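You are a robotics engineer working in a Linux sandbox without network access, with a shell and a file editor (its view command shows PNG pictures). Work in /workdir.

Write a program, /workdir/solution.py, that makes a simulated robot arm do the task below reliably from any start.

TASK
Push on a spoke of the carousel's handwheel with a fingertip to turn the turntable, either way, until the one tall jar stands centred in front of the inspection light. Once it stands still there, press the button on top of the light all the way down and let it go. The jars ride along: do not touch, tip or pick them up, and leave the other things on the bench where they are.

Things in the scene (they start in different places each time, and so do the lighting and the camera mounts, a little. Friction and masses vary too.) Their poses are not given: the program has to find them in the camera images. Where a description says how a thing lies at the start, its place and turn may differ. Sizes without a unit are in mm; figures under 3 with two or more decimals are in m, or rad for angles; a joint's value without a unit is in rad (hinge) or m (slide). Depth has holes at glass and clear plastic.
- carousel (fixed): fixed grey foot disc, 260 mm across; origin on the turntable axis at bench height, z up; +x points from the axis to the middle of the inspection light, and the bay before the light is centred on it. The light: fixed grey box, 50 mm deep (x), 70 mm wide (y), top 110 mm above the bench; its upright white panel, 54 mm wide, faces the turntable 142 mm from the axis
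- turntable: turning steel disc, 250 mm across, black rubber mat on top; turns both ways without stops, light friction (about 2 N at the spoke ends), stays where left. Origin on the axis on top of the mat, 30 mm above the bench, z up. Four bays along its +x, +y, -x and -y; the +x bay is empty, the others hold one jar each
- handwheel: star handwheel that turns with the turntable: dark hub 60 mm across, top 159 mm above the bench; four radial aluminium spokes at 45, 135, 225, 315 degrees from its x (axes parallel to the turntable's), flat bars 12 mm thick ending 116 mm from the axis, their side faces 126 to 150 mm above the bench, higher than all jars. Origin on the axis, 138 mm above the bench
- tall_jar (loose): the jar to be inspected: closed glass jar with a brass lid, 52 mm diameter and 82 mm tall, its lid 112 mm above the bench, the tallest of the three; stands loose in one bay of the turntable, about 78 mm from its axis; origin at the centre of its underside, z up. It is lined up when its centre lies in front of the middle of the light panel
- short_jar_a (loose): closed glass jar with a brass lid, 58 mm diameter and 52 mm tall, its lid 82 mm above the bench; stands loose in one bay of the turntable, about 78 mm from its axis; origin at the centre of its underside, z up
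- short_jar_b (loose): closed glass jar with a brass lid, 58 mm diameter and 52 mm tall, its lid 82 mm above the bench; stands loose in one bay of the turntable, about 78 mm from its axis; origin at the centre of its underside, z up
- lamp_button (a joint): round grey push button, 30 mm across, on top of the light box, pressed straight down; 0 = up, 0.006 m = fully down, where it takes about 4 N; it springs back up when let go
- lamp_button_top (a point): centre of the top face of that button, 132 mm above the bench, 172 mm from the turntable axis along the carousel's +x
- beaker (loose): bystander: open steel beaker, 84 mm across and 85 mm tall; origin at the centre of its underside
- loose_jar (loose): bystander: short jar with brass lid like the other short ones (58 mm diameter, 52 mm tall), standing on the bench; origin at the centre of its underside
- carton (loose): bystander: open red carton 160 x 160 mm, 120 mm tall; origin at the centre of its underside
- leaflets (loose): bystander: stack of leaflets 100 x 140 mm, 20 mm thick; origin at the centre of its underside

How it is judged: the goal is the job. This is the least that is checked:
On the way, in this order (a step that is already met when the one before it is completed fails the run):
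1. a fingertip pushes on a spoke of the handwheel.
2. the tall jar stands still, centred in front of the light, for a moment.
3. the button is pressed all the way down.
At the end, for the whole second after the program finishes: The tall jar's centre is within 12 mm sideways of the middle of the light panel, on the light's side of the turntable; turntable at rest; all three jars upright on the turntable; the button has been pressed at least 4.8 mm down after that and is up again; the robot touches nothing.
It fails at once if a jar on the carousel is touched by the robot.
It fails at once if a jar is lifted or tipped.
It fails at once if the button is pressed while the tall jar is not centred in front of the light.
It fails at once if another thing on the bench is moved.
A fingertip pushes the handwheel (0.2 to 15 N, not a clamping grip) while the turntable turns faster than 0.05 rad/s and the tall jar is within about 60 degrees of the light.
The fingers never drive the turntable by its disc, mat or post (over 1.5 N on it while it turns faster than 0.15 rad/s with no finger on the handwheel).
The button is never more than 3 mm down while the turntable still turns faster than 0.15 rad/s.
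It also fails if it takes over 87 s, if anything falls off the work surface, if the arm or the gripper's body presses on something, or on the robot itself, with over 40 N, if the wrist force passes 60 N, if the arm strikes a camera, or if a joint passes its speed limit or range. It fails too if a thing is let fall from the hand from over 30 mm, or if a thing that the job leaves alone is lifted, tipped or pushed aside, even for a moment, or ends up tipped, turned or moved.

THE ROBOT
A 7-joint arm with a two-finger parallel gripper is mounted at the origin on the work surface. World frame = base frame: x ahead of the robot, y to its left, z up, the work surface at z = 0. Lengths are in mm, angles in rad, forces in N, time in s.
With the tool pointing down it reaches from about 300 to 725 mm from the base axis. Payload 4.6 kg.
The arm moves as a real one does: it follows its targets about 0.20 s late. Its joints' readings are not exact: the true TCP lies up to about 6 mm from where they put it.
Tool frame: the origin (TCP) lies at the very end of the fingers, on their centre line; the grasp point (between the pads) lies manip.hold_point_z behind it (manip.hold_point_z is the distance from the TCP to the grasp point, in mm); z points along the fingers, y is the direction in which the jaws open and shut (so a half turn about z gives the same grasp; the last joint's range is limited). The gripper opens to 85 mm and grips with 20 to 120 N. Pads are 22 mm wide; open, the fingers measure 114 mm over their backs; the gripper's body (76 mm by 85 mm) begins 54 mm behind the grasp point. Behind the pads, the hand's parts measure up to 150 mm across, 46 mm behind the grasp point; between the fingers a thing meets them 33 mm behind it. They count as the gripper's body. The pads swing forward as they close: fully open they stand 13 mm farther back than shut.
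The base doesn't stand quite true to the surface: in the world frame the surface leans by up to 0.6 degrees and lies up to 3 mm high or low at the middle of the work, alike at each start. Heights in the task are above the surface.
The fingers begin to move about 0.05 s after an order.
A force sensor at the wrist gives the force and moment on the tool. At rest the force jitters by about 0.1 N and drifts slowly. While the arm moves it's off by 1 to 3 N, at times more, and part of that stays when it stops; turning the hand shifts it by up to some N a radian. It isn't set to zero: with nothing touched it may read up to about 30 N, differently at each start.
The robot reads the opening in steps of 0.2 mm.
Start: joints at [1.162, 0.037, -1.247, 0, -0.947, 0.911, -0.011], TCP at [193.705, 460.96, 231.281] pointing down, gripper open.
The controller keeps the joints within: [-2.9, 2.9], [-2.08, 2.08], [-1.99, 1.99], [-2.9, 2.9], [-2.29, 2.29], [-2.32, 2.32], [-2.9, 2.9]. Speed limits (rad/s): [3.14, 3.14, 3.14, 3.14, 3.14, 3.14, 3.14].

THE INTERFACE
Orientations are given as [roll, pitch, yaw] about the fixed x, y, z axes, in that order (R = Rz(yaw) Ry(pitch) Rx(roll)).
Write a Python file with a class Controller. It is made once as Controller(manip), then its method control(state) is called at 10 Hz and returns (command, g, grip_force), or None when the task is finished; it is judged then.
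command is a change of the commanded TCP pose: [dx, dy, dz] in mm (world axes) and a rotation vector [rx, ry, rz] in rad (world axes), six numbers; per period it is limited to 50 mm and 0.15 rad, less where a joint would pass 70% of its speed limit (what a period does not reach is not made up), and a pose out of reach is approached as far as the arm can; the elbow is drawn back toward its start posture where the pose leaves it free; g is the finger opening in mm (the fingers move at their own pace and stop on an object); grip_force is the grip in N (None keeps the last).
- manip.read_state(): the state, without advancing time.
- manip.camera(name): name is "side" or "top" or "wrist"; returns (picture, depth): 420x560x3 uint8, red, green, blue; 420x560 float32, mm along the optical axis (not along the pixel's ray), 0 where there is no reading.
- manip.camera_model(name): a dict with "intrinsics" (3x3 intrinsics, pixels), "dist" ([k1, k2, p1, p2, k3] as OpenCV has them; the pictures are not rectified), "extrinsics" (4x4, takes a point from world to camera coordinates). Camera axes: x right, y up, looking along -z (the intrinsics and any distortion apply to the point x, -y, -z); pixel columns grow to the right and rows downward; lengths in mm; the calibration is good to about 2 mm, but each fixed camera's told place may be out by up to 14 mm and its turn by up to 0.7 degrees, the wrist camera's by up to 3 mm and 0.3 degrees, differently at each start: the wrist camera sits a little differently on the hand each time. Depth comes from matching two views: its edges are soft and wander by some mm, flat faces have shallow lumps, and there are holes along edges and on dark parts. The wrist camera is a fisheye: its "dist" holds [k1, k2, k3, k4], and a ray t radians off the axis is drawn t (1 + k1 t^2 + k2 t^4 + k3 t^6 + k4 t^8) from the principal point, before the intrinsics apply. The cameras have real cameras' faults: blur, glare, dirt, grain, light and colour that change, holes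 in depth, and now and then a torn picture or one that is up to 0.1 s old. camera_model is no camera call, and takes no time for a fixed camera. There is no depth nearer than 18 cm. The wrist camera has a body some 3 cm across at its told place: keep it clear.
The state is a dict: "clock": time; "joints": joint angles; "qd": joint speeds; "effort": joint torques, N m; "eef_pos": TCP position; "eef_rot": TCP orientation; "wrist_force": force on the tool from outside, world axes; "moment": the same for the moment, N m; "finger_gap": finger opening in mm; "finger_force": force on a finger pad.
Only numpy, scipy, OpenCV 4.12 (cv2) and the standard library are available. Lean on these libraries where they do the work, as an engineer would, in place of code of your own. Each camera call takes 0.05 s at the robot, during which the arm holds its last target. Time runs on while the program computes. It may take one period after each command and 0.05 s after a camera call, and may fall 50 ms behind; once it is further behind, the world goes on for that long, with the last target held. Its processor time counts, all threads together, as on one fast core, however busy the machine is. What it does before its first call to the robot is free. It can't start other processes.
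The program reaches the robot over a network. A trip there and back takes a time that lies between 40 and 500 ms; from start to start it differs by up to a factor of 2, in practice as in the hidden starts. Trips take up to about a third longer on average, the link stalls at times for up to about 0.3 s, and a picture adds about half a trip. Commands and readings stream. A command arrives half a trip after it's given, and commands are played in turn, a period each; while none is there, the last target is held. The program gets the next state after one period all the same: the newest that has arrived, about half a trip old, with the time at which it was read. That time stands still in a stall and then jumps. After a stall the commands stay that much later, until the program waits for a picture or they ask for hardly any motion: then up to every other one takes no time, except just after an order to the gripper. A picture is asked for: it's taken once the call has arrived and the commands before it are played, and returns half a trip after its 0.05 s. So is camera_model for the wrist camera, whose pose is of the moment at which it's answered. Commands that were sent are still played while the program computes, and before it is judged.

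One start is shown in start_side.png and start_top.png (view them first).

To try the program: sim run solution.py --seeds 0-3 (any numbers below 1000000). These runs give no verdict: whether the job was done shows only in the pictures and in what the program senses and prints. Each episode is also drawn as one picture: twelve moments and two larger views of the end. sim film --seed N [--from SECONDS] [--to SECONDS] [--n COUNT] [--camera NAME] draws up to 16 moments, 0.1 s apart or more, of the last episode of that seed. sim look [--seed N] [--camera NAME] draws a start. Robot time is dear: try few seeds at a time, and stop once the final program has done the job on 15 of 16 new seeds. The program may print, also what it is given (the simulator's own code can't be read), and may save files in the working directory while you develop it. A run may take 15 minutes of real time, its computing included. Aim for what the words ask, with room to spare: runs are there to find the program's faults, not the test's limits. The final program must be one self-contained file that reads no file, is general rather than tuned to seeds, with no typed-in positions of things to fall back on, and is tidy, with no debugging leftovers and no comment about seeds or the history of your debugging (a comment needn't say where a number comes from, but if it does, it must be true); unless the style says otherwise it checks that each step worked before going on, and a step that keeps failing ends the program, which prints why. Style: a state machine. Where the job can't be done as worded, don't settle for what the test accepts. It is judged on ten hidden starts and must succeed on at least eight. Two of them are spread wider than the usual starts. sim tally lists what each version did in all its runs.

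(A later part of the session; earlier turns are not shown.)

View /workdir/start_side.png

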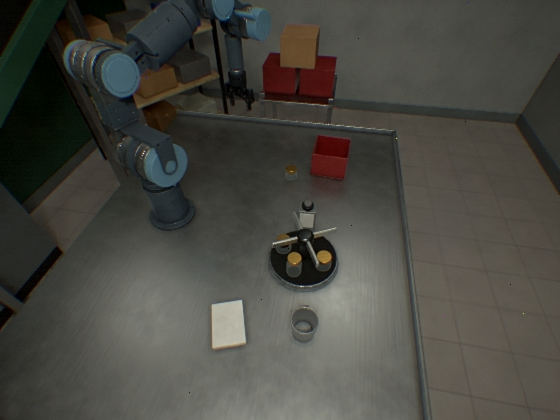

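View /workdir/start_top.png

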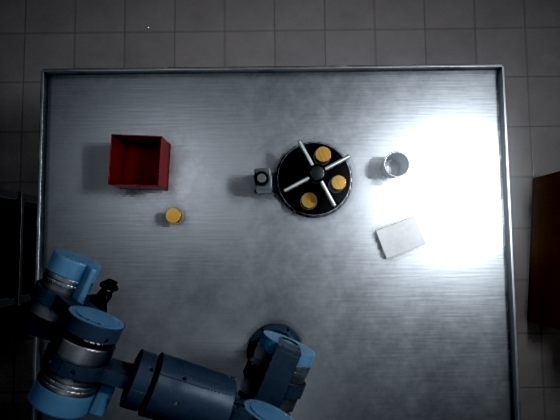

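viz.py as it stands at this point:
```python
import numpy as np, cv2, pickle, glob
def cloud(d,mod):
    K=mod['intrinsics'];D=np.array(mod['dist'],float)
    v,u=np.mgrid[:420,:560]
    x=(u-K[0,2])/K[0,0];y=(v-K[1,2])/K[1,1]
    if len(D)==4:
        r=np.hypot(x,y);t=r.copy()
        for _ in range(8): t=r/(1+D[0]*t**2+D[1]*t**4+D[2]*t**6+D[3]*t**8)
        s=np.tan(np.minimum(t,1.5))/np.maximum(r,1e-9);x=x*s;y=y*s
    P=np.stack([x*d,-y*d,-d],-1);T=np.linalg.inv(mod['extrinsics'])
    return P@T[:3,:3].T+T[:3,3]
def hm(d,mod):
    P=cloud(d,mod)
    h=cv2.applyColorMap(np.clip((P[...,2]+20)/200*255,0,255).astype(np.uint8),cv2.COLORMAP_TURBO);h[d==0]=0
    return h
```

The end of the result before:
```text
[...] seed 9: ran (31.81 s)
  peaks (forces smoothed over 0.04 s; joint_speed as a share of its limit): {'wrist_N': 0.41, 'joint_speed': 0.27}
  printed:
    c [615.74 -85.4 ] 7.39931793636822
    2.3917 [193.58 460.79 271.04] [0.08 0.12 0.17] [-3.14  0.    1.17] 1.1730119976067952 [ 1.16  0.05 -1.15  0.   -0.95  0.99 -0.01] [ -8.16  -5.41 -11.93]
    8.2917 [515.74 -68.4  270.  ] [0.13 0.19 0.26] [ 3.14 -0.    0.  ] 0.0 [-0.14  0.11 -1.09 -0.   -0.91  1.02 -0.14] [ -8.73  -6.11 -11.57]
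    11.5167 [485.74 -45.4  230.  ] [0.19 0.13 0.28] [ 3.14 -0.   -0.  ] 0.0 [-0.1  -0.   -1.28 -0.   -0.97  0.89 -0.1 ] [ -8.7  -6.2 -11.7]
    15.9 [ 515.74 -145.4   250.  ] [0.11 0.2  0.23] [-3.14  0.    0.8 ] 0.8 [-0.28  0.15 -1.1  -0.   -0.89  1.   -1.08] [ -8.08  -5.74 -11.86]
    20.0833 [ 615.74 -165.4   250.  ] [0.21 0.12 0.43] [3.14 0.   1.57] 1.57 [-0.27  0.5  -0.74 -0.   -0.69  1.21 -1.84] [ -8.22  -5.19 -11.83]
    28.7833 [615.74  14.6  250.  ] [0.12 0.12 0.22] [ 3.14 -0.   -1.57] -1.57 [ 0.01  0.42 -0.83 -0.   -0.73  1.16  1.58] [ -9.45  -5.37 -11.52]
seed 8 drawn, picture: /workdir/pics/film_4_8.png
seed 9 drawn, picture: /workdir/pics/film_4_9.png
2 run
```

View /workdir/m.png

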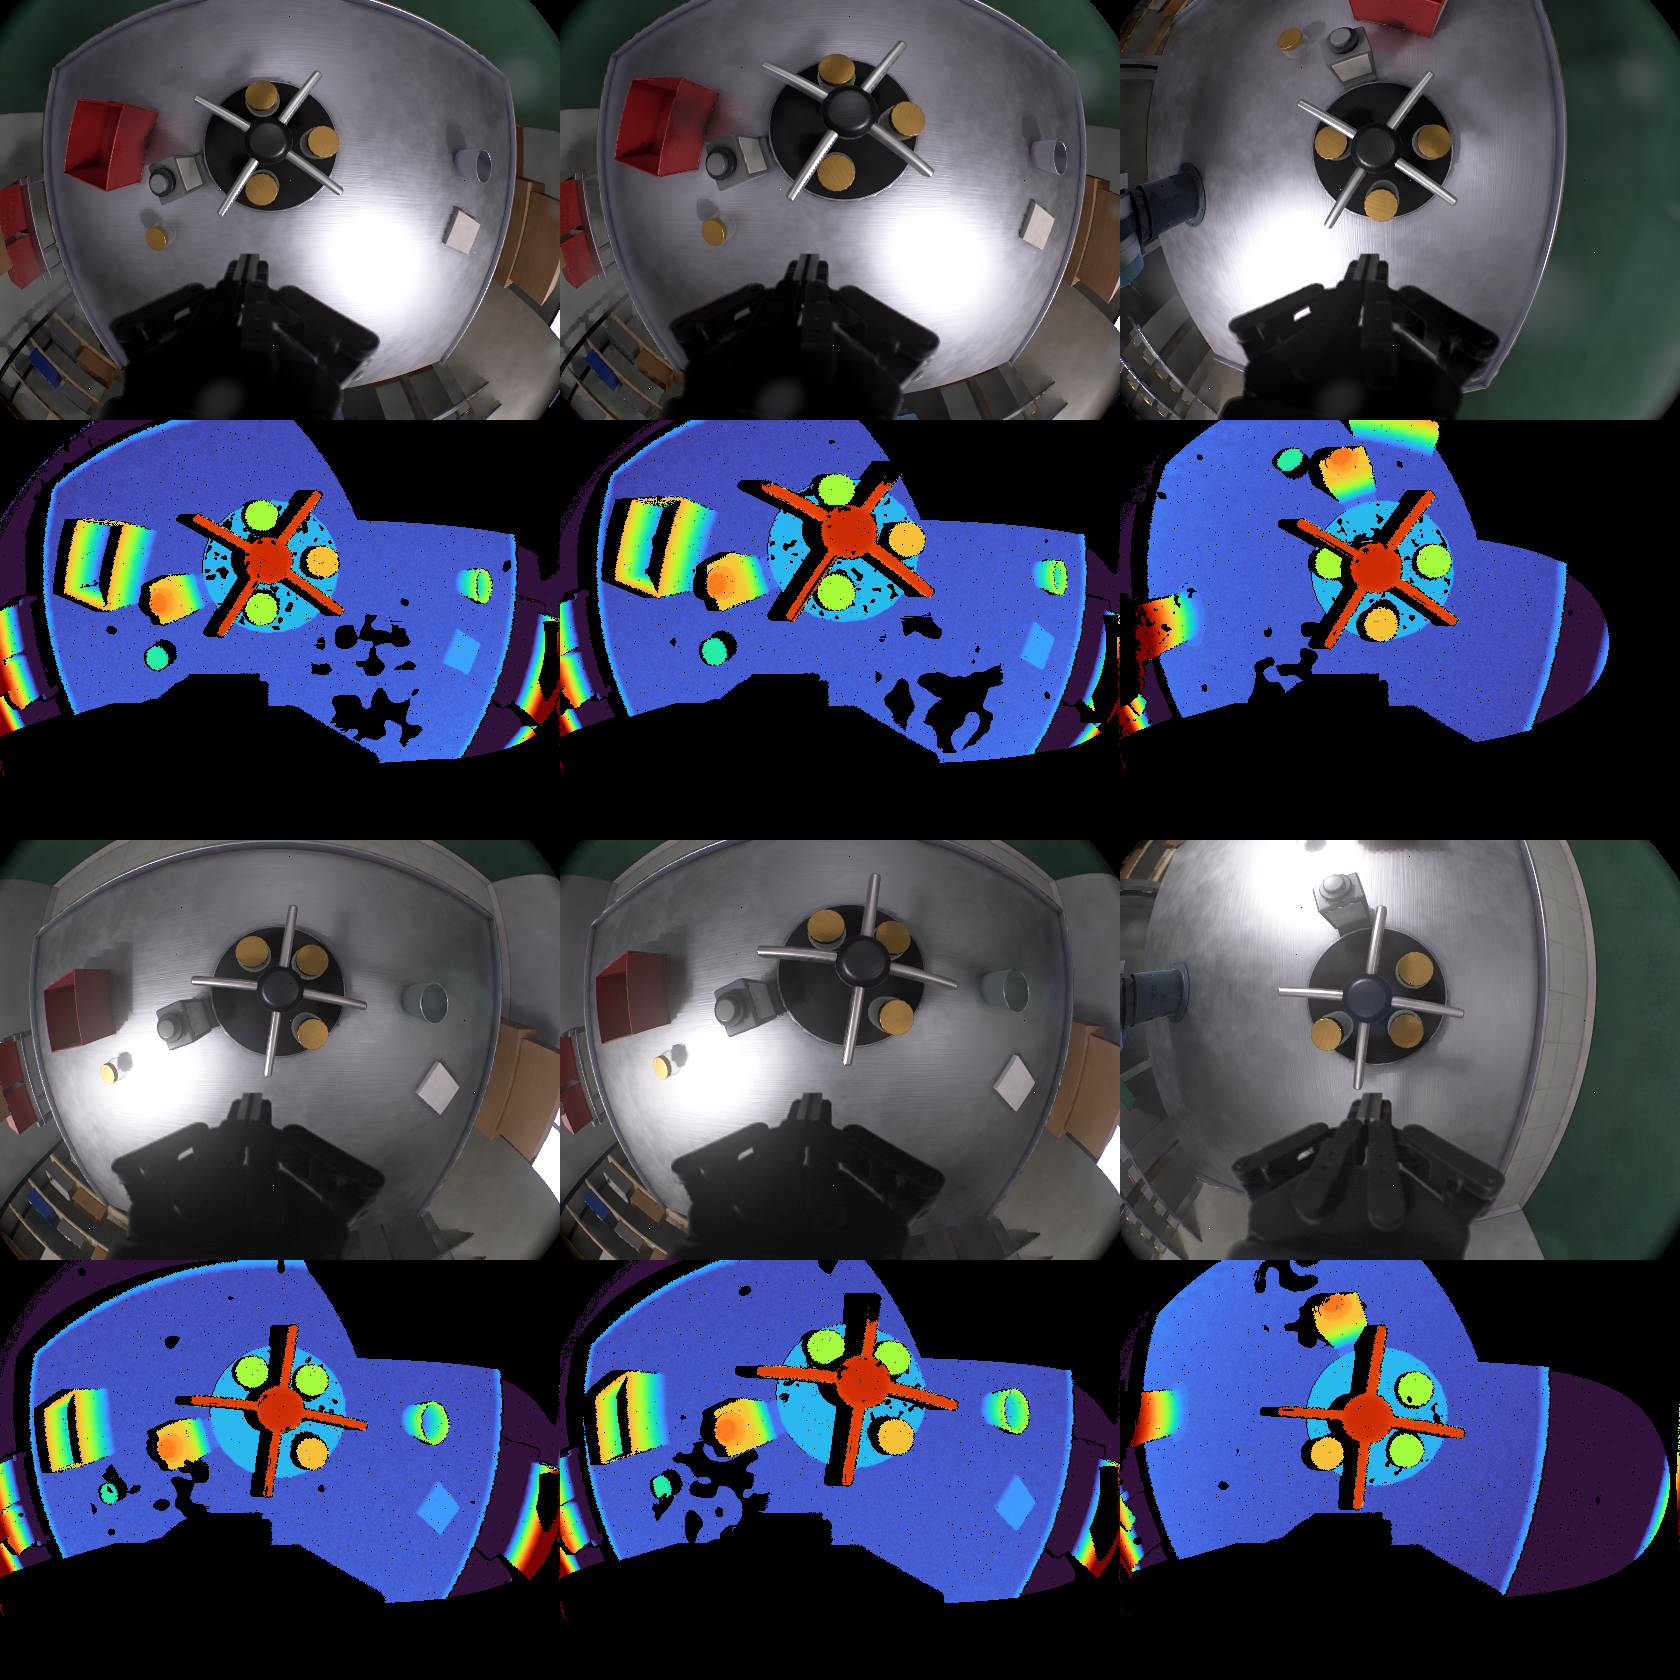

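```bash
cd /workdir; cat > o.py <<'E'
from viz import *
rows=[]
for f in sorted(glob.glob('data/q*')):
    r,log=pickle.load(open(f,'rb'))
    row=[]
    for i in (2,6,8):
        P=cloud(r[i][2],r[i][3])[r[i][2]>0]
        c=np.median(P[(P[:,2]>152)&(P[:,2]<175)&(P[:,0]>300)&(P[:,0]<800)&(abs(P[:,1])<300),:2],0)
        P=P[np.hypot(*(P[:,:2]-c).T)<400]; B=P[abs(P[:,2])<15]
        for t in (8,4,3):
            k=np.linalg.lstsq(np.c_[B[:,:2]-c,np.ones(len(B))],B[:,2],rcond=None)[0]; e=B[:,2]-np.c_[B[:,:2]-c,np.ones(len(B))]@k; B=B[abs(e)<t]
        h=P[:,2]-np.c_[P[:,:2]-c,np.ones(len(P))]@k
        rr=np.hypot(*(P[:,:2]-c).T)
        print(c,k,e.std(),'hub',np.median(h[rr<20]),'lid',np.median(h[(rr<110)&(abs(h-112)<8)]),'btn',np.median(h[(abs(rr-172)<12)&(h>126)]),'mat',np.median(h[(rr<120)&(abs(h-30)<8)]))
        im=np.zeros((640,560,3),np.uint8); col=cv2.applyColorMap(np.clip((h-70)/95*255,0,255).astype(np.uint8)[:,None],cv2.COLORMAP_TURBO)[:,0]
        for j in np.argsort(h):
            cv2.circle(im,(int(380-(P[j,1]-c[1])*1.8*.95+0-20),int(320-(P[j,0]-c[0])*1.8*.95)),1,col[j].tolist(),-1)
        row.append(im)
    rows.append(np.hstack(row))
cv2.imwrite('m.png',np.vstack(rows))
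for st,p,y in log[20:75:2]: print(st['clock'],(st['eef_pos']-p).round(1),st['wrist_force'].round(2),st['finger_gap'])
E
python3 o.py
```

View /workdir/m.png

```text
[552.96732021  56.05656071] [-0.01095956 -0.00259346 -0.41300902] 1.2611610198539425 hub 157.37574718788431 lid 111.70410701072052 btn 131.22665743940104 mat 29.829178977793845
[552.784759    56.42697353] [-9.62064397e-03 -5.31277738e-04 -5.55180200e-01] 1.1998594234379285 hub 157.41268299061153 lid 111.69256876466326 btn 131.23983050742893 mat 29.754552119188716
[554.7628657   56.17949715] [-0.00911914  0.00125383 -0.39196916] 1.2081016488021188 hub 157.46884562019986 lid 111.69901042267372 btn 131.19730778966132 mat 29.811643443218387
[601.35877278 -92.85179688] [-0.00727     0.00129011 -0.81654677] 1.2743638442332443 hub 157.43318536142252 lid 111.74828284415639 btn 131.08192117500522 mat 29.793551167367433
[602.05485264 -91.39596321] [-0.00819241  0.00561783 -0.89591198] 1.2087467998166672 hub 157.39263294859134 lid 111.73310713724011 btn 131.41627235795673 mat 29.7576142684087
[603.15574545 -89.61208558] [-0.01145533  0.0071083  -0.84902308] 1.2106871347541464 hub 157.39396043420186 lid 111.74849393277947 btn 131.37225400365836 mat 29.759282645398187
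2.8 [-6.  10.1  0.2] [ -8.26  -5.39 -11.78] 0.0
3.0 [-12.5  20.8   0.6] [ -8.21  -5.29 -11.98] 0.0
3.2 [-18.9  31.2   0.4] [ -7.76  -5.35 -11.56] 0.0
3.4083 [-24.3  40.3   0.4] [ -8.23  -5.68 -11.54] 0.0
3.5917 [-30.4  50.5   0.4] [ -7.92  -5.46 -12.32] 0.0
3.8083 [-34.2  57.    0.4] [ -8.37  -5.25 -11.87] 0.0
4.0083 [-38.1  63.5   0.4] [ -8.09  -5.61 -12.16] 0.0
4.1917 [-42.6  71.    0.5] [ -7.87  -4.42 -11.29] 0.0
4.3833 [-46.   76.7   0.5] [ -8.04  -4.88 -11.58] 0.0
4.5917 [-47.4  79.    0.5] [ -8.16  -5.33 -11.66] 0.0
4.7917 [-48.8  81.4   0.5] [ -7.63  -6.24 -11.23] 0.0
5.0083 [-47.9  80.    0.4] [ -8.17  -6.1  -12.54] 0.0
5.2 [-48.8  81.5   0.4] [ -8.59  -5.8  -11.02] 0.0
5.4 [-48.9  80.2   0.1] [ -7.64  -6.29 -11.57] 0.0
5.6083 [-46.8  76.9  -0.1] [ -7.79  -6.2  -12.09] 0.0
5.8 [-45.8  75.2  -0.1] [ -8.34  -6.25 -12.13] 0.0
5.9917 [-44.1  72.2  -0.1] [ -7.39  -5.04 -11.69] 0.0
6.175 [-42.3  69.2  -0.1] [ -8.15  -6.25 -12.15] 0.0
6.3833 [-37.6  61.3  -0.1] [ -8.94  -6.07 -12.86] 0.0
6.5417 [-35.8  58.7   0.1] [ -7.47  -4.54 -12.46] 0.0
6.7917 [-26.3  43.9   0.3] [ -8.86  -5.84 -12.36] 0.0
6.9833 [-20.7  34.7   0.3] [ -9.08  -5.69 -11.09] 0.0
7.1583 [-15.1  25.4   0.3] [ -8.39  -6.73 -11.86] 0.0
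7.4083 [-6.2 10.8  0.3] [ -8.77  -6.12 -11.55] 0.0
7.575 [-2.4  4.4  0.3] [ -9.06  -5.97 -11.65] 0.0
7.7667 [-0.4  1.   0.3] [ -8.7   -5.76 -11.77] 0.0
8.0083 [0.1 0.3 0.3] [ -8.77  -5.9  -11.76] 0.0
8.2083 [0.1 0.2 0.3] [ -8.8   -6.16 -11.69] 0.0
```

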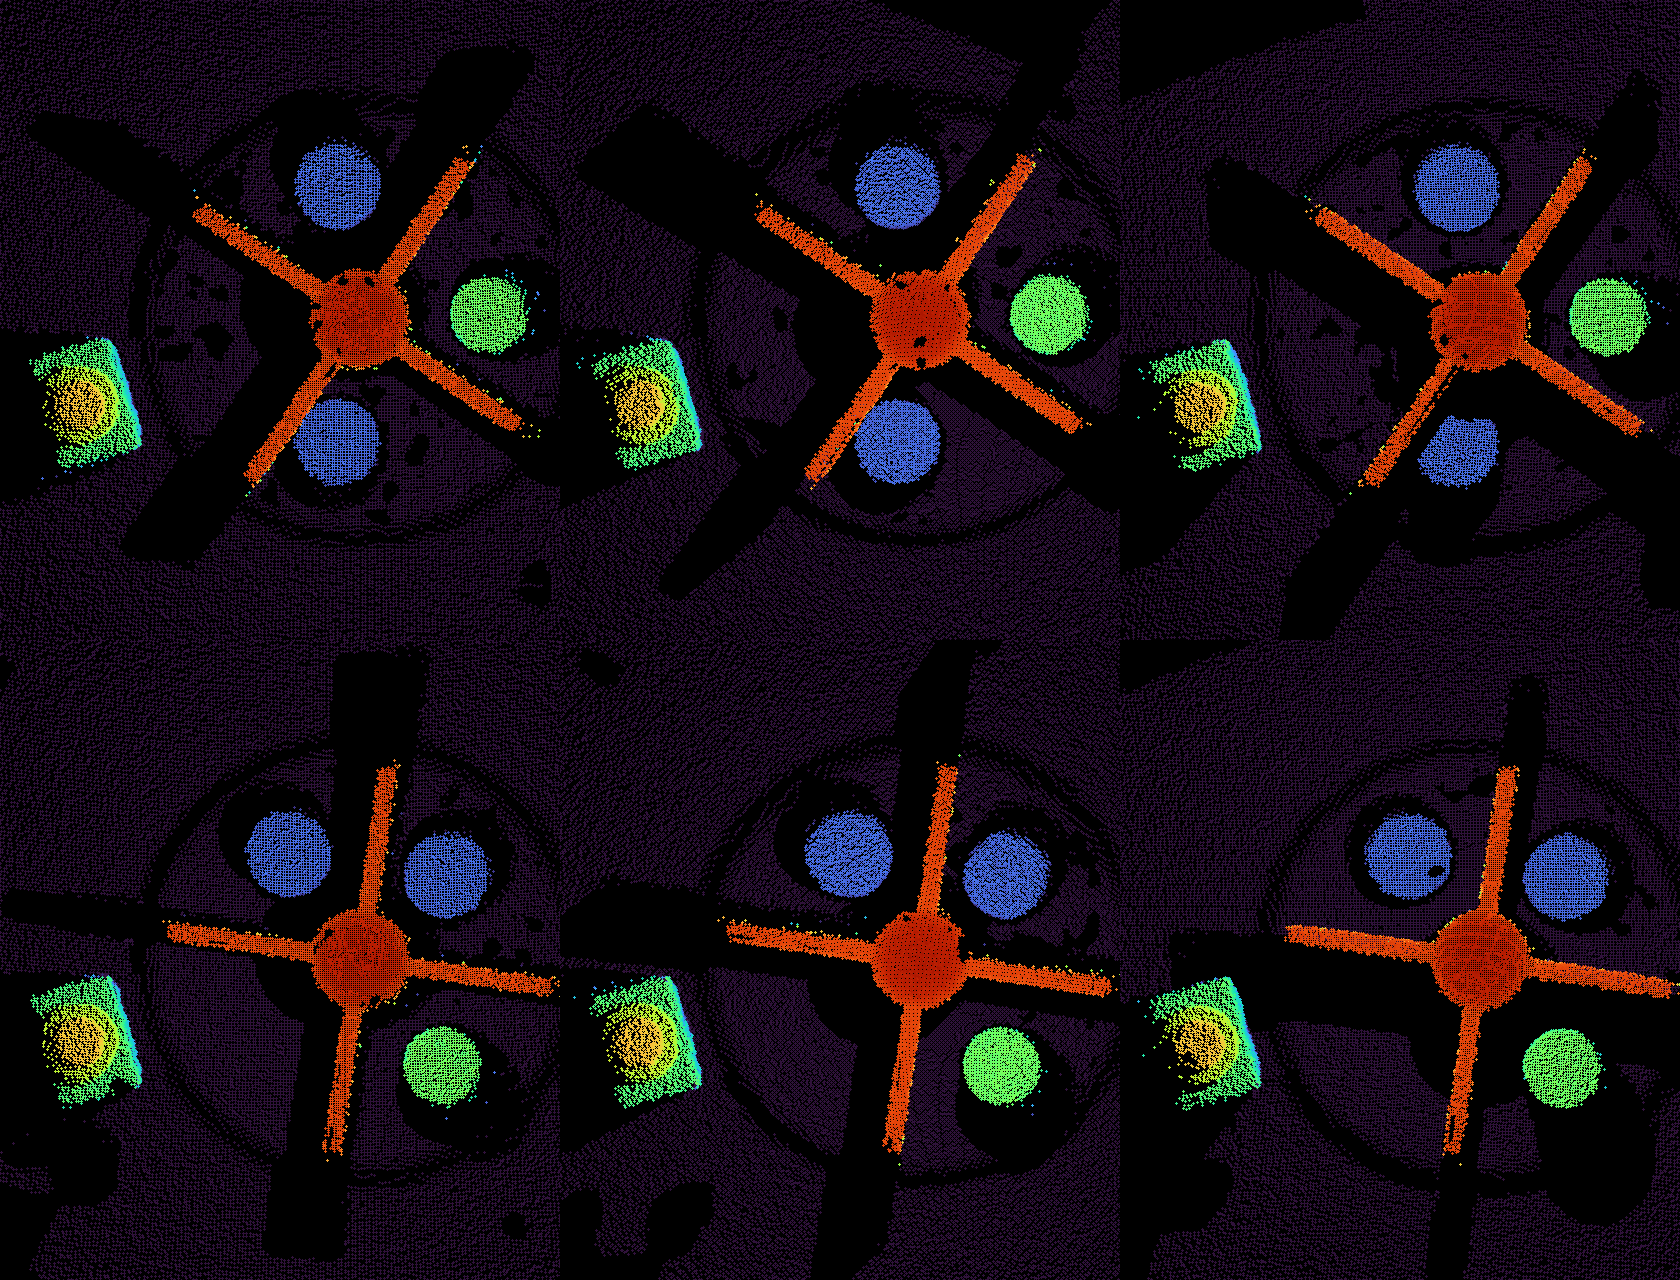

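```bash
cd /workdir; cat > solution.py <<'E'
"""Turn the carousel until the tall jar faces the light, then press the light's button.

State machine:

    LOCATE -> SURVEY -> ENGAGE -> TURN -> DISENGAGE -> SURVEY   (until the jar is centred)
              SURVEY -> PRESS -> VERIFY -> DONE
    A step that keeps failing leads to ABORT, which prints why.

Things are found by their height above the bench in depth images, which do not depend on the
lighting: a fixed camera finds the handwheel roughly, the wrist camera measures everything else.
Lengths are in mm, angles in rad, forces in N, times in s.
"""
from collections import Counter, deque
from dataclasses import dataclass
from enum import Enum, auto

import cv2
import numpy as np
from scipy.optimize import least_squares
from scipy.spatial import cKDTree
from scipy.spatial.transform import Rotation

# The carousel; heights are above the bench.
MAT_HEIGHT, MAT_RADIUS = 30.0, 125.0
HUB_HEIGHT, HUB_RADIUS = 159.0, 30.0
SPOKE_HEIGHT, SPOKE_LENGTH, SPOKE_HALF_THICKNESS = 150.0, 116.0, 6.0
LID_HEIGHT, JAR_RADIUS, JAR_ORBIT = 112.0, 26.0, 78.0
BUTTON_HEIGHT, BUTTON_RADIUS, BUTTON_ORBIT = 132.0, 15.0, 172.0
BUTTON_STROKE = 6.0

# The robot.
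PERIOD = 0.1
GRIP_FORCE = 20.0
FINGERTIP_THICKNESS = 8.0
CAMERA_AHEAD = 81.0             # the wrist camera's offset from the TCP along the tool's x
TRAVEL_SPEED, YAW_SPEED = 220.0, 0.9
VERTICAL_SPEED = 50.0
TIME_LIMIT = 83.0
MAX_TRIES = 5

# Looking: (hand's yaw from the outward direction, camera's shift to the left, TCP height).
VIEWS = ((0.0, 30.0, 270.0), (0.6, 30.0, 280.0), (-0.6, 20.0, 280.0),
         (1.3, 0.0, 300.0), (-1.3, 0.0, 300.0))
AGREEMENT = 2.0                 # two pictures of a still scene agree this well

# Turning.
CLEAR_HEIGHT = 195.0            # the fingertips pass over the hub
PUSH_HEIGHT = 135.0             # beside the spokes, well above the tall jar's lid
PUSH_RADIUS = 96.0
RUN_UP, BACK_OFF = 0.3, 0.15
TURN_RATE, TOUCH_RATE, FINISH_RATE = 0.45, 0.14, 0.05
BLOCKED_FORCE = 12.0
CENTRED = 3.5                   # sideways error aimed for
CENTRED_ENOUGH = 6.0            # accepted after two corrections

# Pressing.
PRESS_CLEARANCE = 9.0
PRESS_SPEED = 4.0
PRESS_LEAD = 1.5                # the target never runs further ahead of the measured TCP
TOUCH_FORCE, BOTTOM_FORCE = 0.7, 8.0


class State(Enum):
    LOCATE = auto()
    SURVEY = auto()
    ENGAGE = auto()
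    TURN = auto()
    DISENGAGE = auto()
    PRESS = auto()
    VERIFY = auto()
    ABORT = auto()
    DONE = auto()


class StepFailed(Exception):
    """A step did not work; the message says why."""


def wrap(angle):
    return (angle + np.pi) % (2 * np.pi) - np.pi


def unit(angle):
    return np.array([np.cos(angle), np.sin(angle)])


def bearing(vector):
    return np.arctan2(vector[..., 1], vector[..., 0])


def distance(points, centre):
    return np.linalg.norm(points - centre, axis=-1)


# ---------------------------------------------------------------------------- perception

@dataclass
class Scene:
    """The carousel as one wrist picture shows it; places are world (x, y)."""
    axis: np.ndarray
    spoke_angle: float          # of any one of the four spokes
    jar: np.ndarray
    button: np.ndarray
    button_height: float
    bench: np.ndarray           # z = bench @ (x, y, 1)

    @property
    def turn_needed(self):
        return wrap(bearing(self.button - self.axis) - bearing(self.jar - self.axis))

    @property
    def jar_error(self):
        """How far the jar is from the light's centre line, along its orbit."""
        return abs(self.turn_needed) * distance(self.jar, self.axis)

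    def above(self, place, height):
        return np.append(place, self.bench @ np.append(place, 1.0) + height)

    def agrees_with(self, other):
        return max(distance(self.axis, other.axis), distance(self.jar, other.jar),
                   distance(self.button, other.button)) < AGREEMENT


def point_cloud(depth, model):
    """World points of all pixels that have a depth."""
    rows, cols = np.nonzero(depth > 0)
    if len(rows) < 1000:
        raise StepFailed("the picture has no depth")
    pixels = np.column_stack([cols, rows]).astype(float)[:, None]
    dist = np.asarray(model["dist"], float)
    undistort = cv2.fisheye.undistortPoints if len(dist) == 4 else cv2.undistortPoints
    rays = undistort(pixels, np.asarray(model["intrinsics"], float), dist)[:, 0]
    local = np.column_stack([rays[:, 0], -rays[:, 1], -np.ones(len(rays))])
    to_world = np.linalg.inv(model["extrinsics"])
    return (local * depth[rows, cols, None]) @ to_world[:3, :3].T + to_world[:3, 3]


def level(points):
    """Fit the bench plane; return it, the points' (x, y) and their heights above it."""
    design = np.column_stack([points[:, :2], np.ones(len(points))])
    on_bench = np.abs(points[:, 2]) < 40.0
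    if on_bench.sum() < 500:
        raise StepFailed("the bench is not in view")
    height = points[:, 2] - np.median(points[on_bench, 2])
    for band in (15.0, 8.0, 5.0):
        on_bench = np.abs(height) < band
        plane = np.linalg.lstsq(design[on_bench], points[on_bench, 2], rcond=None)[0]
        height = points[:, 2] - design @ plane
    return plane, points[:, :2], height


def densest_patch(points, radius, name):
    """The points within a little more than `radius` of where they lie most densely."""
    if len(points) < 25:
        raise StepFailed(f"the {name} is not seen")
    counts = cKDTree(points).query_ball_point(points, radius, return_length=True)
    centre = points[np.argmax(counts)]
    for _ in range(3):
        patch = points[distance(points, centre) < radius + 4.0]
        centre = patch.mean(axis=0)
    return patch


def find_disc(points, radius, name):
    """Centre of a round top face, taken from its outline so that holes do not shift it."""
    patch = densest_patch(points, radius, name)
    directions = unit(np.linspace(0.0, np.pi, 12, endpoint=False)).T
    low, high = np.percentile(patch @ directions.T, [2, 98], axis=0)
    width = high - low
    if width.min() < 1.2 * radius or width.min() < 0.75 * width.max():
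        raise StepFailed(f"the {name} is only partly seen")
    return np.linalg.lstsq(directions, (low + high) / 2, rcond=None)[0]


def spoke_offsets(points, axis, spoke_angle):
    """Signed distance of each point from the nearest spoke's centre line."""
    angle = wrap(4 * (bearing(points - axis) - spoke_angle)) / 4
    return distance(points, axis) * np.sin(angle)


def fit_spokes(xy, height, hub):
    """The wheel's axis and the angle of a spoke, from the spokes' top faces."""
    radius = distance(xy, hub)
    tops = xy[(np.abs(height - SPOKE_HEIGHT) < 5.0)
              & (radius > HUB_RADIUS + 8.0) & (radius < SPOKE_LENGTH)]
    if len(tops) < 150:
        raise StepFailed("the spokes are not seen")
    guess = np.angle(np.exp(4j * bearing(tops - hub)).sum()) / 4
    fit = least_squares(lambda p: spoke_offsets(tops, p[:2], p[2]), [*hub, guess],
                        loss="soft_l1", f_scale=SPOKE_HALF_THICKNESS, x_scale=[1, 1, 0.01])
    on_spoke = np.abs(fit.fun) < SPOKE_HALF_THICKNESS + 2.0
    if on_spoke.mean() < 0.9 or distance(fit.x[:2], hub) > 4.0:
        raise StepFailed("the spokes do not fit the hub")
    return fit.x[:2], fit.x[2]


def locate_wheel(points):
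    """Rough place of the wheel's axis in a fixed camera's point cloud."""
    reach = distance(points[:, :2], 0.0)
    _, xy, height = level(points[(reach > 250.0) & (reach < 900.0) & (points[:, 0] > 0.0)])
    hub = densest_patch(xy[np.abs(height - HUB_HEIGHT) < 16.0], HUB_RADIUS, "hub").mean(axis=0)
    around = height[distance(xy, hub) < MAT_RADIUS - 10.0]
    if np.mean(np.abs(around - MAT_HEIGHT) < 12.0) < 0.15:
        raise StepFailed("no turntable lies under what looks like the hub")
    return hub


def measure_scene(points, rough_axis):
    """Measure the carousel in a point cloud taken from above it."""
    bench, xy, height = level(points[distance(points[:, :2], rough_axis) < 350.0])
    hub = find_disc(xy[np.abs(height - HUB_HEIGHT) < 5.0], HUB_RADIUS, "hub")
    axis, spoke_angle = fit_spokes(xy, height, hub)

    radius = distance(xy, axis)
    in_bay = np.abs(spoke_offsets(xy, axis, spoke_angle)) > SPOKE_HALF_THICKNESS + 4.0
    on_lid = (np.abs(height - LID_HEIGHT) < 5.0) & (radius < MAT_RADIUS) & in_bay
    jar = find_disc(xy[on_lid], JAR_RADIUS, "tall jar")

    on_button = (np.abs(height - BUTTON_HEIGHT) < 4.0) & (np.abs(radius - BUTTON_ORBIT) < 25.0)
    button = find_disc(xy[on_button], BUTTON_RADIUS, "button")
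    if abs(distance(jar, axis) - JAR_ORBIT) > 20.0:
        raise StepFailed("the tall jar is not in a bay")
    if abs(distance(button, axis) - BUTTON_ORBIT) > 6.0:
        raise StepFailed("the button is at the wrong distance from the axis")
    button_height = np.median(height[distance(xy, button) < 0.7 * BUTTON_RADIUS])
    return Scene(axis, spoke_angle, jar, button, button_height, bench)


# ---------------------------------------------------------------------------- control

class Controller:
    """Each state is a generator that yields one command a period and returns the next state."""

    def __init__(self, manip):
        self.manip = manip
        self.reading = None             # the robot's newest state
        self.forces = deque(maxlen=4)   # the last wrist forces
        self.target = None              # commanded TCP position
        self.yaw = None                 # commanded yaw; the hand always points down
        self.rough_axis = None
        self.scene = None
        self.view = 0
        self.failures = Counter()
        self.reason = ""
        self.pushes = 0
        self.spoke = None               # angle of the spoke that is being, or was last, pushed
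        self.direction = 1.0
        self.finger_angle = None        # spoke angle at which the fingertip would just touch
        self.aim_bias = 0.0             # makes up for what earlier pushes missed by
        self.push_finished = False
        self.machine = self.run()

    def control(self, state):
        self.reading = state
        self.forces.append(np.array(state["wrist_force"], float))
        if self.target is None:
            self.adopt_measured_pose()
        command = next(self.machine, None)
        return None if command is None else (command, 0.0, GRIP_FORCE)

    def run(self):
        handlers = {State.LOCATE: self.locate, State.SURVEY: self.survey,
                    State.ENGAGE: self.engage, State.TURN: self.turn,
                    State.DISENGAGE: self.disengage, State.PRESS: self.press,
                    State.VERIFY: self.verify, State.ABORT: self.abort}
        after_failure = {State.LOCATE: State.LOCATE, State.TURN: State.DISENGAGE,
                         State.VERIFY: State.VERIFY, State.ABORT: State.DONE}
        state = State.LOCATE
        while state is not State.DONE:
            if self.reading["clock"] > TIME_LIMIT and state is not State.ABORT:
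                self.reason, state = f"no time is left for {state.name}", State.ABORT
            try:
                state = yield from handlers[state]()
            except StepFailed as failure:
                self.reason = f"{state.name} failed: {failure}"
                self.say(self.reason)
                self.failures[state] += 1
                if self.failures[state] >= MAX_TRIES:
                    state = State.ABORT
                else:
                    state = after_failure.get(state, State.SURVEY)

    def say(self, text):
        print(f"[{self.reading['clock']:5.1f} s] {text}")

    # ---- states

    def locate(self):
        """Find the wheel roughly; the fixed cameras take turns if one fails."""
        yield from self.hold(1)
        name = ("top", "side")[self.failures[State.LOCATE] % 2]
        depth = self.manip.camera(name)[1]
        self.rough_axis = locate_wheel(point_cloud(depth, self.manip.camera_model(name)))
        return State.SURVEY

    def survey(self):
        """Measure the still carousel from above and choose between turning and pressing."""
        yield from self.look()
        miss = self.scene.turn_needed
        self.say(f"the tall jar is {np.degrees(miss):.1f} degrees "
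                 f"({self.scene.jar_error:.1f} mm) from the light")
        if self.scene.jar_error < (CENTRED if self.pushes < 3 else CENTRED_ENOUGH):
            return State.PRESS
        if self.pushes >= MAX_TRIES:
            self.reason = f"the tall jar is not centred after {self.pushes} pushes"
            return State.ABORT
        if self.push_finished and abs(miss) < RUN_UP / 2:
            self.aim_bias = np.clip(self.aim_bias + miss, -RUN_UP / 2, RUN_UP / 2)
        else:
            self.spoke, self.aim_bias = None, 0.0
        self.push_finished = False
        return State.ENGAGE

    def engage(self):
        """Lower the shut fingers into the gap behind a spoke."""
        turn = self.scene.turn_needed
        # Correct with the same spoke; otherwise take the one that passes nearest the robot.
        wanted = bearing(-self.scene.axis) - turn / 2 if self.spoke is None else self.spoke
        self.spoke = wanted + wrap(4 * (self.scene.spoke_angle - wanted)) / 4
        self.direction = np.sign(turn)
        self.finger_angle = self.spoke - self.direction * RUN_UP
        yield from self.move(*self.push_pose(CLEAR_HEIGHT))
        yield from self.hold(self.forces.maxlen)
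        yield from self.move(*self.push_pose(PUSH_HEIGHT), VERTICAL_SPEED, guarded=True)
        return State.TURN

    def turn(self):
        """Push the spoke round, slowly where the finger meets it and at the end."""
        self.pushes += 1
        rest_force = self.mean_force()
        goal = self.spoke + self.scene.turn_needed + self.aim_bias
        rate = 0.0
        while (remaining := self.direction * (goal - self.finger_angle)) > 1e-6:
            from_touch = max(abs(self.finger_angle - self.spoke) - 0.08, 0.0)
            rate = min(TURN_RATE, rate + 0.1, TOUCH_RATE + 1.5 * from_touch,
                       FINISH_RATE + 1.5 * remaining)
            self.finger_angle += self.direction * min(rate * PERIOD, remaining)
            yield self.step_to(*self.push_pose(PUSH_HEIGHT))
            self.check_unblocked(rest_force)
        yield from self.settle()
        self.spoke += self.scene.turn_needed
        self.push_finished = True
        return State.DISENGAGE

    def disengage(self):
        """Leave the spoke sideways before rising, so as not to drag it."""
        self.finger_angle -= self.direction * BACK_OFF
        yield from self.move(*self.push_pose(PUSH_HEIGHT), VERTICAL_SPEED)
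        return State.SURVEY

    def press(self):
        """Press the button down to its stop by feel, and let it go."""
        button, yaw = self.scene.button, self.yaw
        start = self.scene.above(button, BUTTON_HEIGHT + PRESS_CLEARANCE)
        yield from self.glide(self.scene.above(button, CLEAR_HEIGHT), yaw)
        yield from self.move(start, yaw, VERTICAL_SPEED)
        yield from self.hold(2 * self.forces.maxlen)
        try:
            stroke = yield from self.push_to_stop(start[2] - 2 * PRESS_CLEARANCE - BUTTON_STROKE)
        finally:
            yield from self.glide(start, yaw, VERTICAL_SPEED / 2)
        self.say(f"the button gave way by {stroke:.1f} mm before its stop")
        if stroke < BUTTON_STROKE / 2:
            raise StepFailed("the finger met something that does not give way like the button")
        return State.VERIFY

    def verify(self):
        """Check that the button is up again and the jar has stayed."""
        yield from self.look()
        if self.scene.jar_error > CENTRED_ENOUGH + AGREEMENT:
            return State.SURVEY
        if self.scene.button_height < BUTTON_HEIGHT - BUTTON_STROKE / 2:
            raise StepFailed("the button has not come up")
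        self.say(f"done: the button is up again and the tall jar is "
                 f"{self.scene.jar_error:.1f} mm off centre")
        return State.DONE

    def abort(self):
        self.say(f"giving up: {self.reason}")
        yield from self.rise()
        return State.DONE

    # ---- actions

    def look(self):
        """Measure the scene from above until two pictures agree; change view if they do not."""
        turn, left, height = VIEWS[self.view % len(VIEWS)]
        outward = bearing(self.rough_axis)
        camera = self.rough_axis + left * unit(outward + np.pi / 2)
        yield from self.rise()
        yield from self.move(np.append(camera - CAMERA_AHEAD * unit(outward + turn), height),
                             outward + turn)
        yield from self.hold(2)
        model = self.manip.camera_model("wrist")
        previous, trouble = None, "the pictures disagree"
        for _ in range(4):
            depth = self.manip.camera("wrist")[1]
            yield from self.hold(1)
            try:
                scene = measure_scene(point_cloud(depth, model), self.rough_axis)
            except StepFailed as failure:
                trouble = str(failure)
                continue
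            if previous is not None and scene.agrees_with(previous):
                self.scene, self.rough_axis = scene, scene.axis
                return
            previous = scene
        self.view += 1
        raise StepFailed(trouble)

    def push_pose(self, height):
        """Pose with the back of one fingertip flat against a spoke at `finger_angle`."""
        standoff = SPOKE_HALF_THICKNESS + FINGERTIP_THICKNESS
        place = (self.scene.axis + PUSH_RADIUS * unit(self.finger_angle)
                 - self.direction * standoff * unit(self.finger_angle + np.pi / 2))
        outward = bearing(self.scene.axis)
        yaw = outward + wrap(self.finger_angle + np.pi - outward)
        return self.scene.above(place, height), yaw

    def push_to_stop(self, lowest):
        """Creep down until the force shows a hard stop; return the travel since first touch."""
        rest_force = self.mean_force()[2]
        free_z = self.reading["eef_pos"][2]
        deadline = self.reading["clock"] + 15.0
        while (force := self.forces[-1][2] - rest_force) < BOTTOM_FORCE:
            z = self.reading["eef_pos"][2]
            if force < TOUCH_FORCE:
                free_z = z
            if z < lowest or self.reading["clock"] > deadline:
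                raise StepFailed("the button's stop was not felt")
            next_z = max(self.target[2] - PRESS_SPEED * PERIOD, z - PRESS_LEAD)
            yield self.step_to(np.append(self.target[:2], next_z), self.yaw)
        yield from self.hold(2)
        return free_z - self.reading["eef_pos"][2]

    # ---- motion

    def adopt_measured_pose(self):
        self.target = np.array(self.reading["eef_pos"], float)
        self.yaw = self.measured_yaw()

    def measured_yaw(self):
        return bearing(Rotation.from_euler("xyz", self.reading["eef_rot"]).apply([1.0, 0.0, 0.0]))

    def mean_force(self):
        return np.mean(self.forces, axis=0)

    def check_unblocked(self, rest_force):
        force = distance(self.forces[-1], rest_force)
        if force > BLOCKED_FORCE:
            raise StepFailed(f"the finger is blocked ({force:.0f} N)")

    def step_to(self, position, yaw):
        command = np.concatenate([position - self.target, [0.0, 0.0, yaw - self.yaw]])
        self.target, self.yaw = position, yaw
        return command

    def hold(self, periods):
        for _ in range(periods):
            yield np.zeros(6)

    def glide(self, position, yaw, speed=TRAVEL_SPEED, guarded=False):
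        """Command a straight move that starts and stops smoothly."""
        start, start_yaw, rest_force = self.target, self.yaw, self.mean_force()
        duration = 1.5 * max(distance(position, start) / speed, abs(yaw - start_yaw) / YAW_SPEED)
        for t in np.linspace(0.0, 1.0, int(duration / PERIOD) + 3)[1:]:
            share = t * t * (3 - 2 * t)
            yield self.step_to(start + share * (position - start),
                               start_yaw + share * (yaw - start_yaw))
            if guarded:
                self.check_unblocked(rest_force)

    def settle(self):
        """Wait until the arm has reached the commanded pose."""
        for _ in range(30):
            if (distance(self.reading["eef_pos"], self.target) < 1.0
                    and abs(wrap(self.measured_yaw() - self.yaw)) < 0.01):
                return
            yield from self.hold(1)
        self.adopt_measured_pose()
        raise StepFailed("the arm did not reach its target")

    def move(self, position, yaw, speed=TRAVEL_SPEED, guarded=False):
        yield from self.glide(position, yaw, speed, guarded)
        yield from self.settle()

    def rise(self):
        """Go straight up until the fingertips are clear of the wheel."""
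        if self.target[2] < CLEAR_HEIGHT:
            yield from self.glide(np.append(self.target[:2], CLEAR_HEIGHT), self.yaw,
                                  2 * VERTICAL_SPEED)
E
cat > t.py <<'E'
import pickle,glob,time,numpy as np
import solution as S
np.set_printoptions(precision=1,suppress=True,linewidth=160)
for f in sorted(glob.glob('data/[pq]*')):
    r=pickle.load(open(f,'rb')); r=r[0] if isinstance(r,tuple) else r
    for c,im,d,mod,st in r:
        t=time.process_time()
        try:
            if c!='wrist': ax=S.locate_wheel(S.point_cloud(d,mod)); print(c,ax,end=' ')
            else:
                s=S.measure_scene(S.point_cloud(d,mod),ax); print(s.axis,round(np.degrees(s.spoke_angle),1),s.jar-s.axis,s.button-s.axis,round(S.distance(s.button,s.axis),1),round(s.button_height,1),round(np.degrees(s.turn_needed),1),end=' ')
        except S.StepFailed as e: print(c,e,end=' ')
        print(round(time.process_time()-t,2))
E
python3 t.py
```

```text
top [556.2  48.4] 0.16
side [554.   31.1] 0.18
wrist the spokes are not seen 0.08
top [551.7  46.3] 0.21
side [555.3  30.6] 0.16
top [556.6  48.2] 0.16
top [ 599.  -154.3] 0.22
side [ 586.2 -167.3] 0.15
wrist the hub is not seen 0.06
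top [ 598.2 -155. ] 0.21
side [ 586.  -166.6] 0.16
top [ 599.1 -153.3] 0.19
top [556.2  48.4] 0.18
side [554.   31.1] 0.16
[553.2  56.9] -34.0 [  2.8 -75.9] [-49.9 162.8] 170.3 131.6 -165.1 0.17
[553.1  56.9] -34.0 [  2.8 -75.7] [-49.5 162.9] 170.3 131.5 -165.2 0.16
[552.9  57.8] -34.2 [  2.7 -76.9] [-50.1 161.8] 169.4 131.5 -164.8 0.18
[552.6  57.3] -34.1 [  3.3 -76.3] [-49.7 162.1] 169.6 131.7 -165.4 0.16
[552.7  56.8] -34.2 [  3.2 -75.7] [-49.2 163.6] 170.8 131.5 -165.7 0.13
[552.7  56.7] -34.1 [  3.  -75.4] [-49.5 163.7] 171.0 131.3 -165.5 0.12
[553.9  56.8] -34.1 [  2.6 -75.4] [-49.9 163. ] 170.5 131.7 -164.9 0.12
[553.9  56.8] -34.1 [  2.6 -75.2] [-50.3 163. ] 170.6 131.5 -164.8 0.12
[554.1  57.2] -34.1 [  2.5 -76. ] [-50.7 162.8] 170.5 131.4 -164.6 0.12
[553.9  57.1] -34.0 [  2.5 -76. ] [-50.2 163.1] 170.7 131.5 -164.8 0.12
top [615.8 -87. ] 0.16
side [595.6 -93.6] 0.14
[601.6 -92.8] -8.4 [-61.9 -47.8] [-48.  163.4] 170.3 131.3 -111.3 0.16
[601.6 -92.8] -8.4 [-62.4 -47.7] [-48.1 163. ] 170.0 131.6 -111.0 0.17
[600.8 -92.1] -8.3 [-61.7 -48.1] [-48.  162.8] 169.8 131.6 -111.5 0.18
[600.8 -92.1] -8.4 [-61.7 -48.1] [-47.9 162.6] 169.5 131.5 -111.5 0.19
[602.  -91.4] -8.4 [-62.  -47.5] [-47.9 164.2] 171.1 131.7 -111.2 0.18
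[602.  -91.3] -8.4 [-62.  -47.9] [-48.3 164. ] 171.0 131.7 -111.3 0.18
[602.9 -89.9] -8.4 [-62.9 -47.5] [-48.9 163.7] 170.8 131.6 -110.4 0.18
[603.1 -90.1] -8.3 [-62.7 -47.4] [-49.  164.1] 171.3 131.8 -110.5 0.17
[599.5 -92. ] -8.4 [-62.5 -48.2] [-49.3 162.5] 169.8 131.6 -110.7 0.17
[599.4 -92. ] -8.3 [-62.9 -48.4] [-49.1 162.7] 169.9 131.7 -110.8 0.16
```

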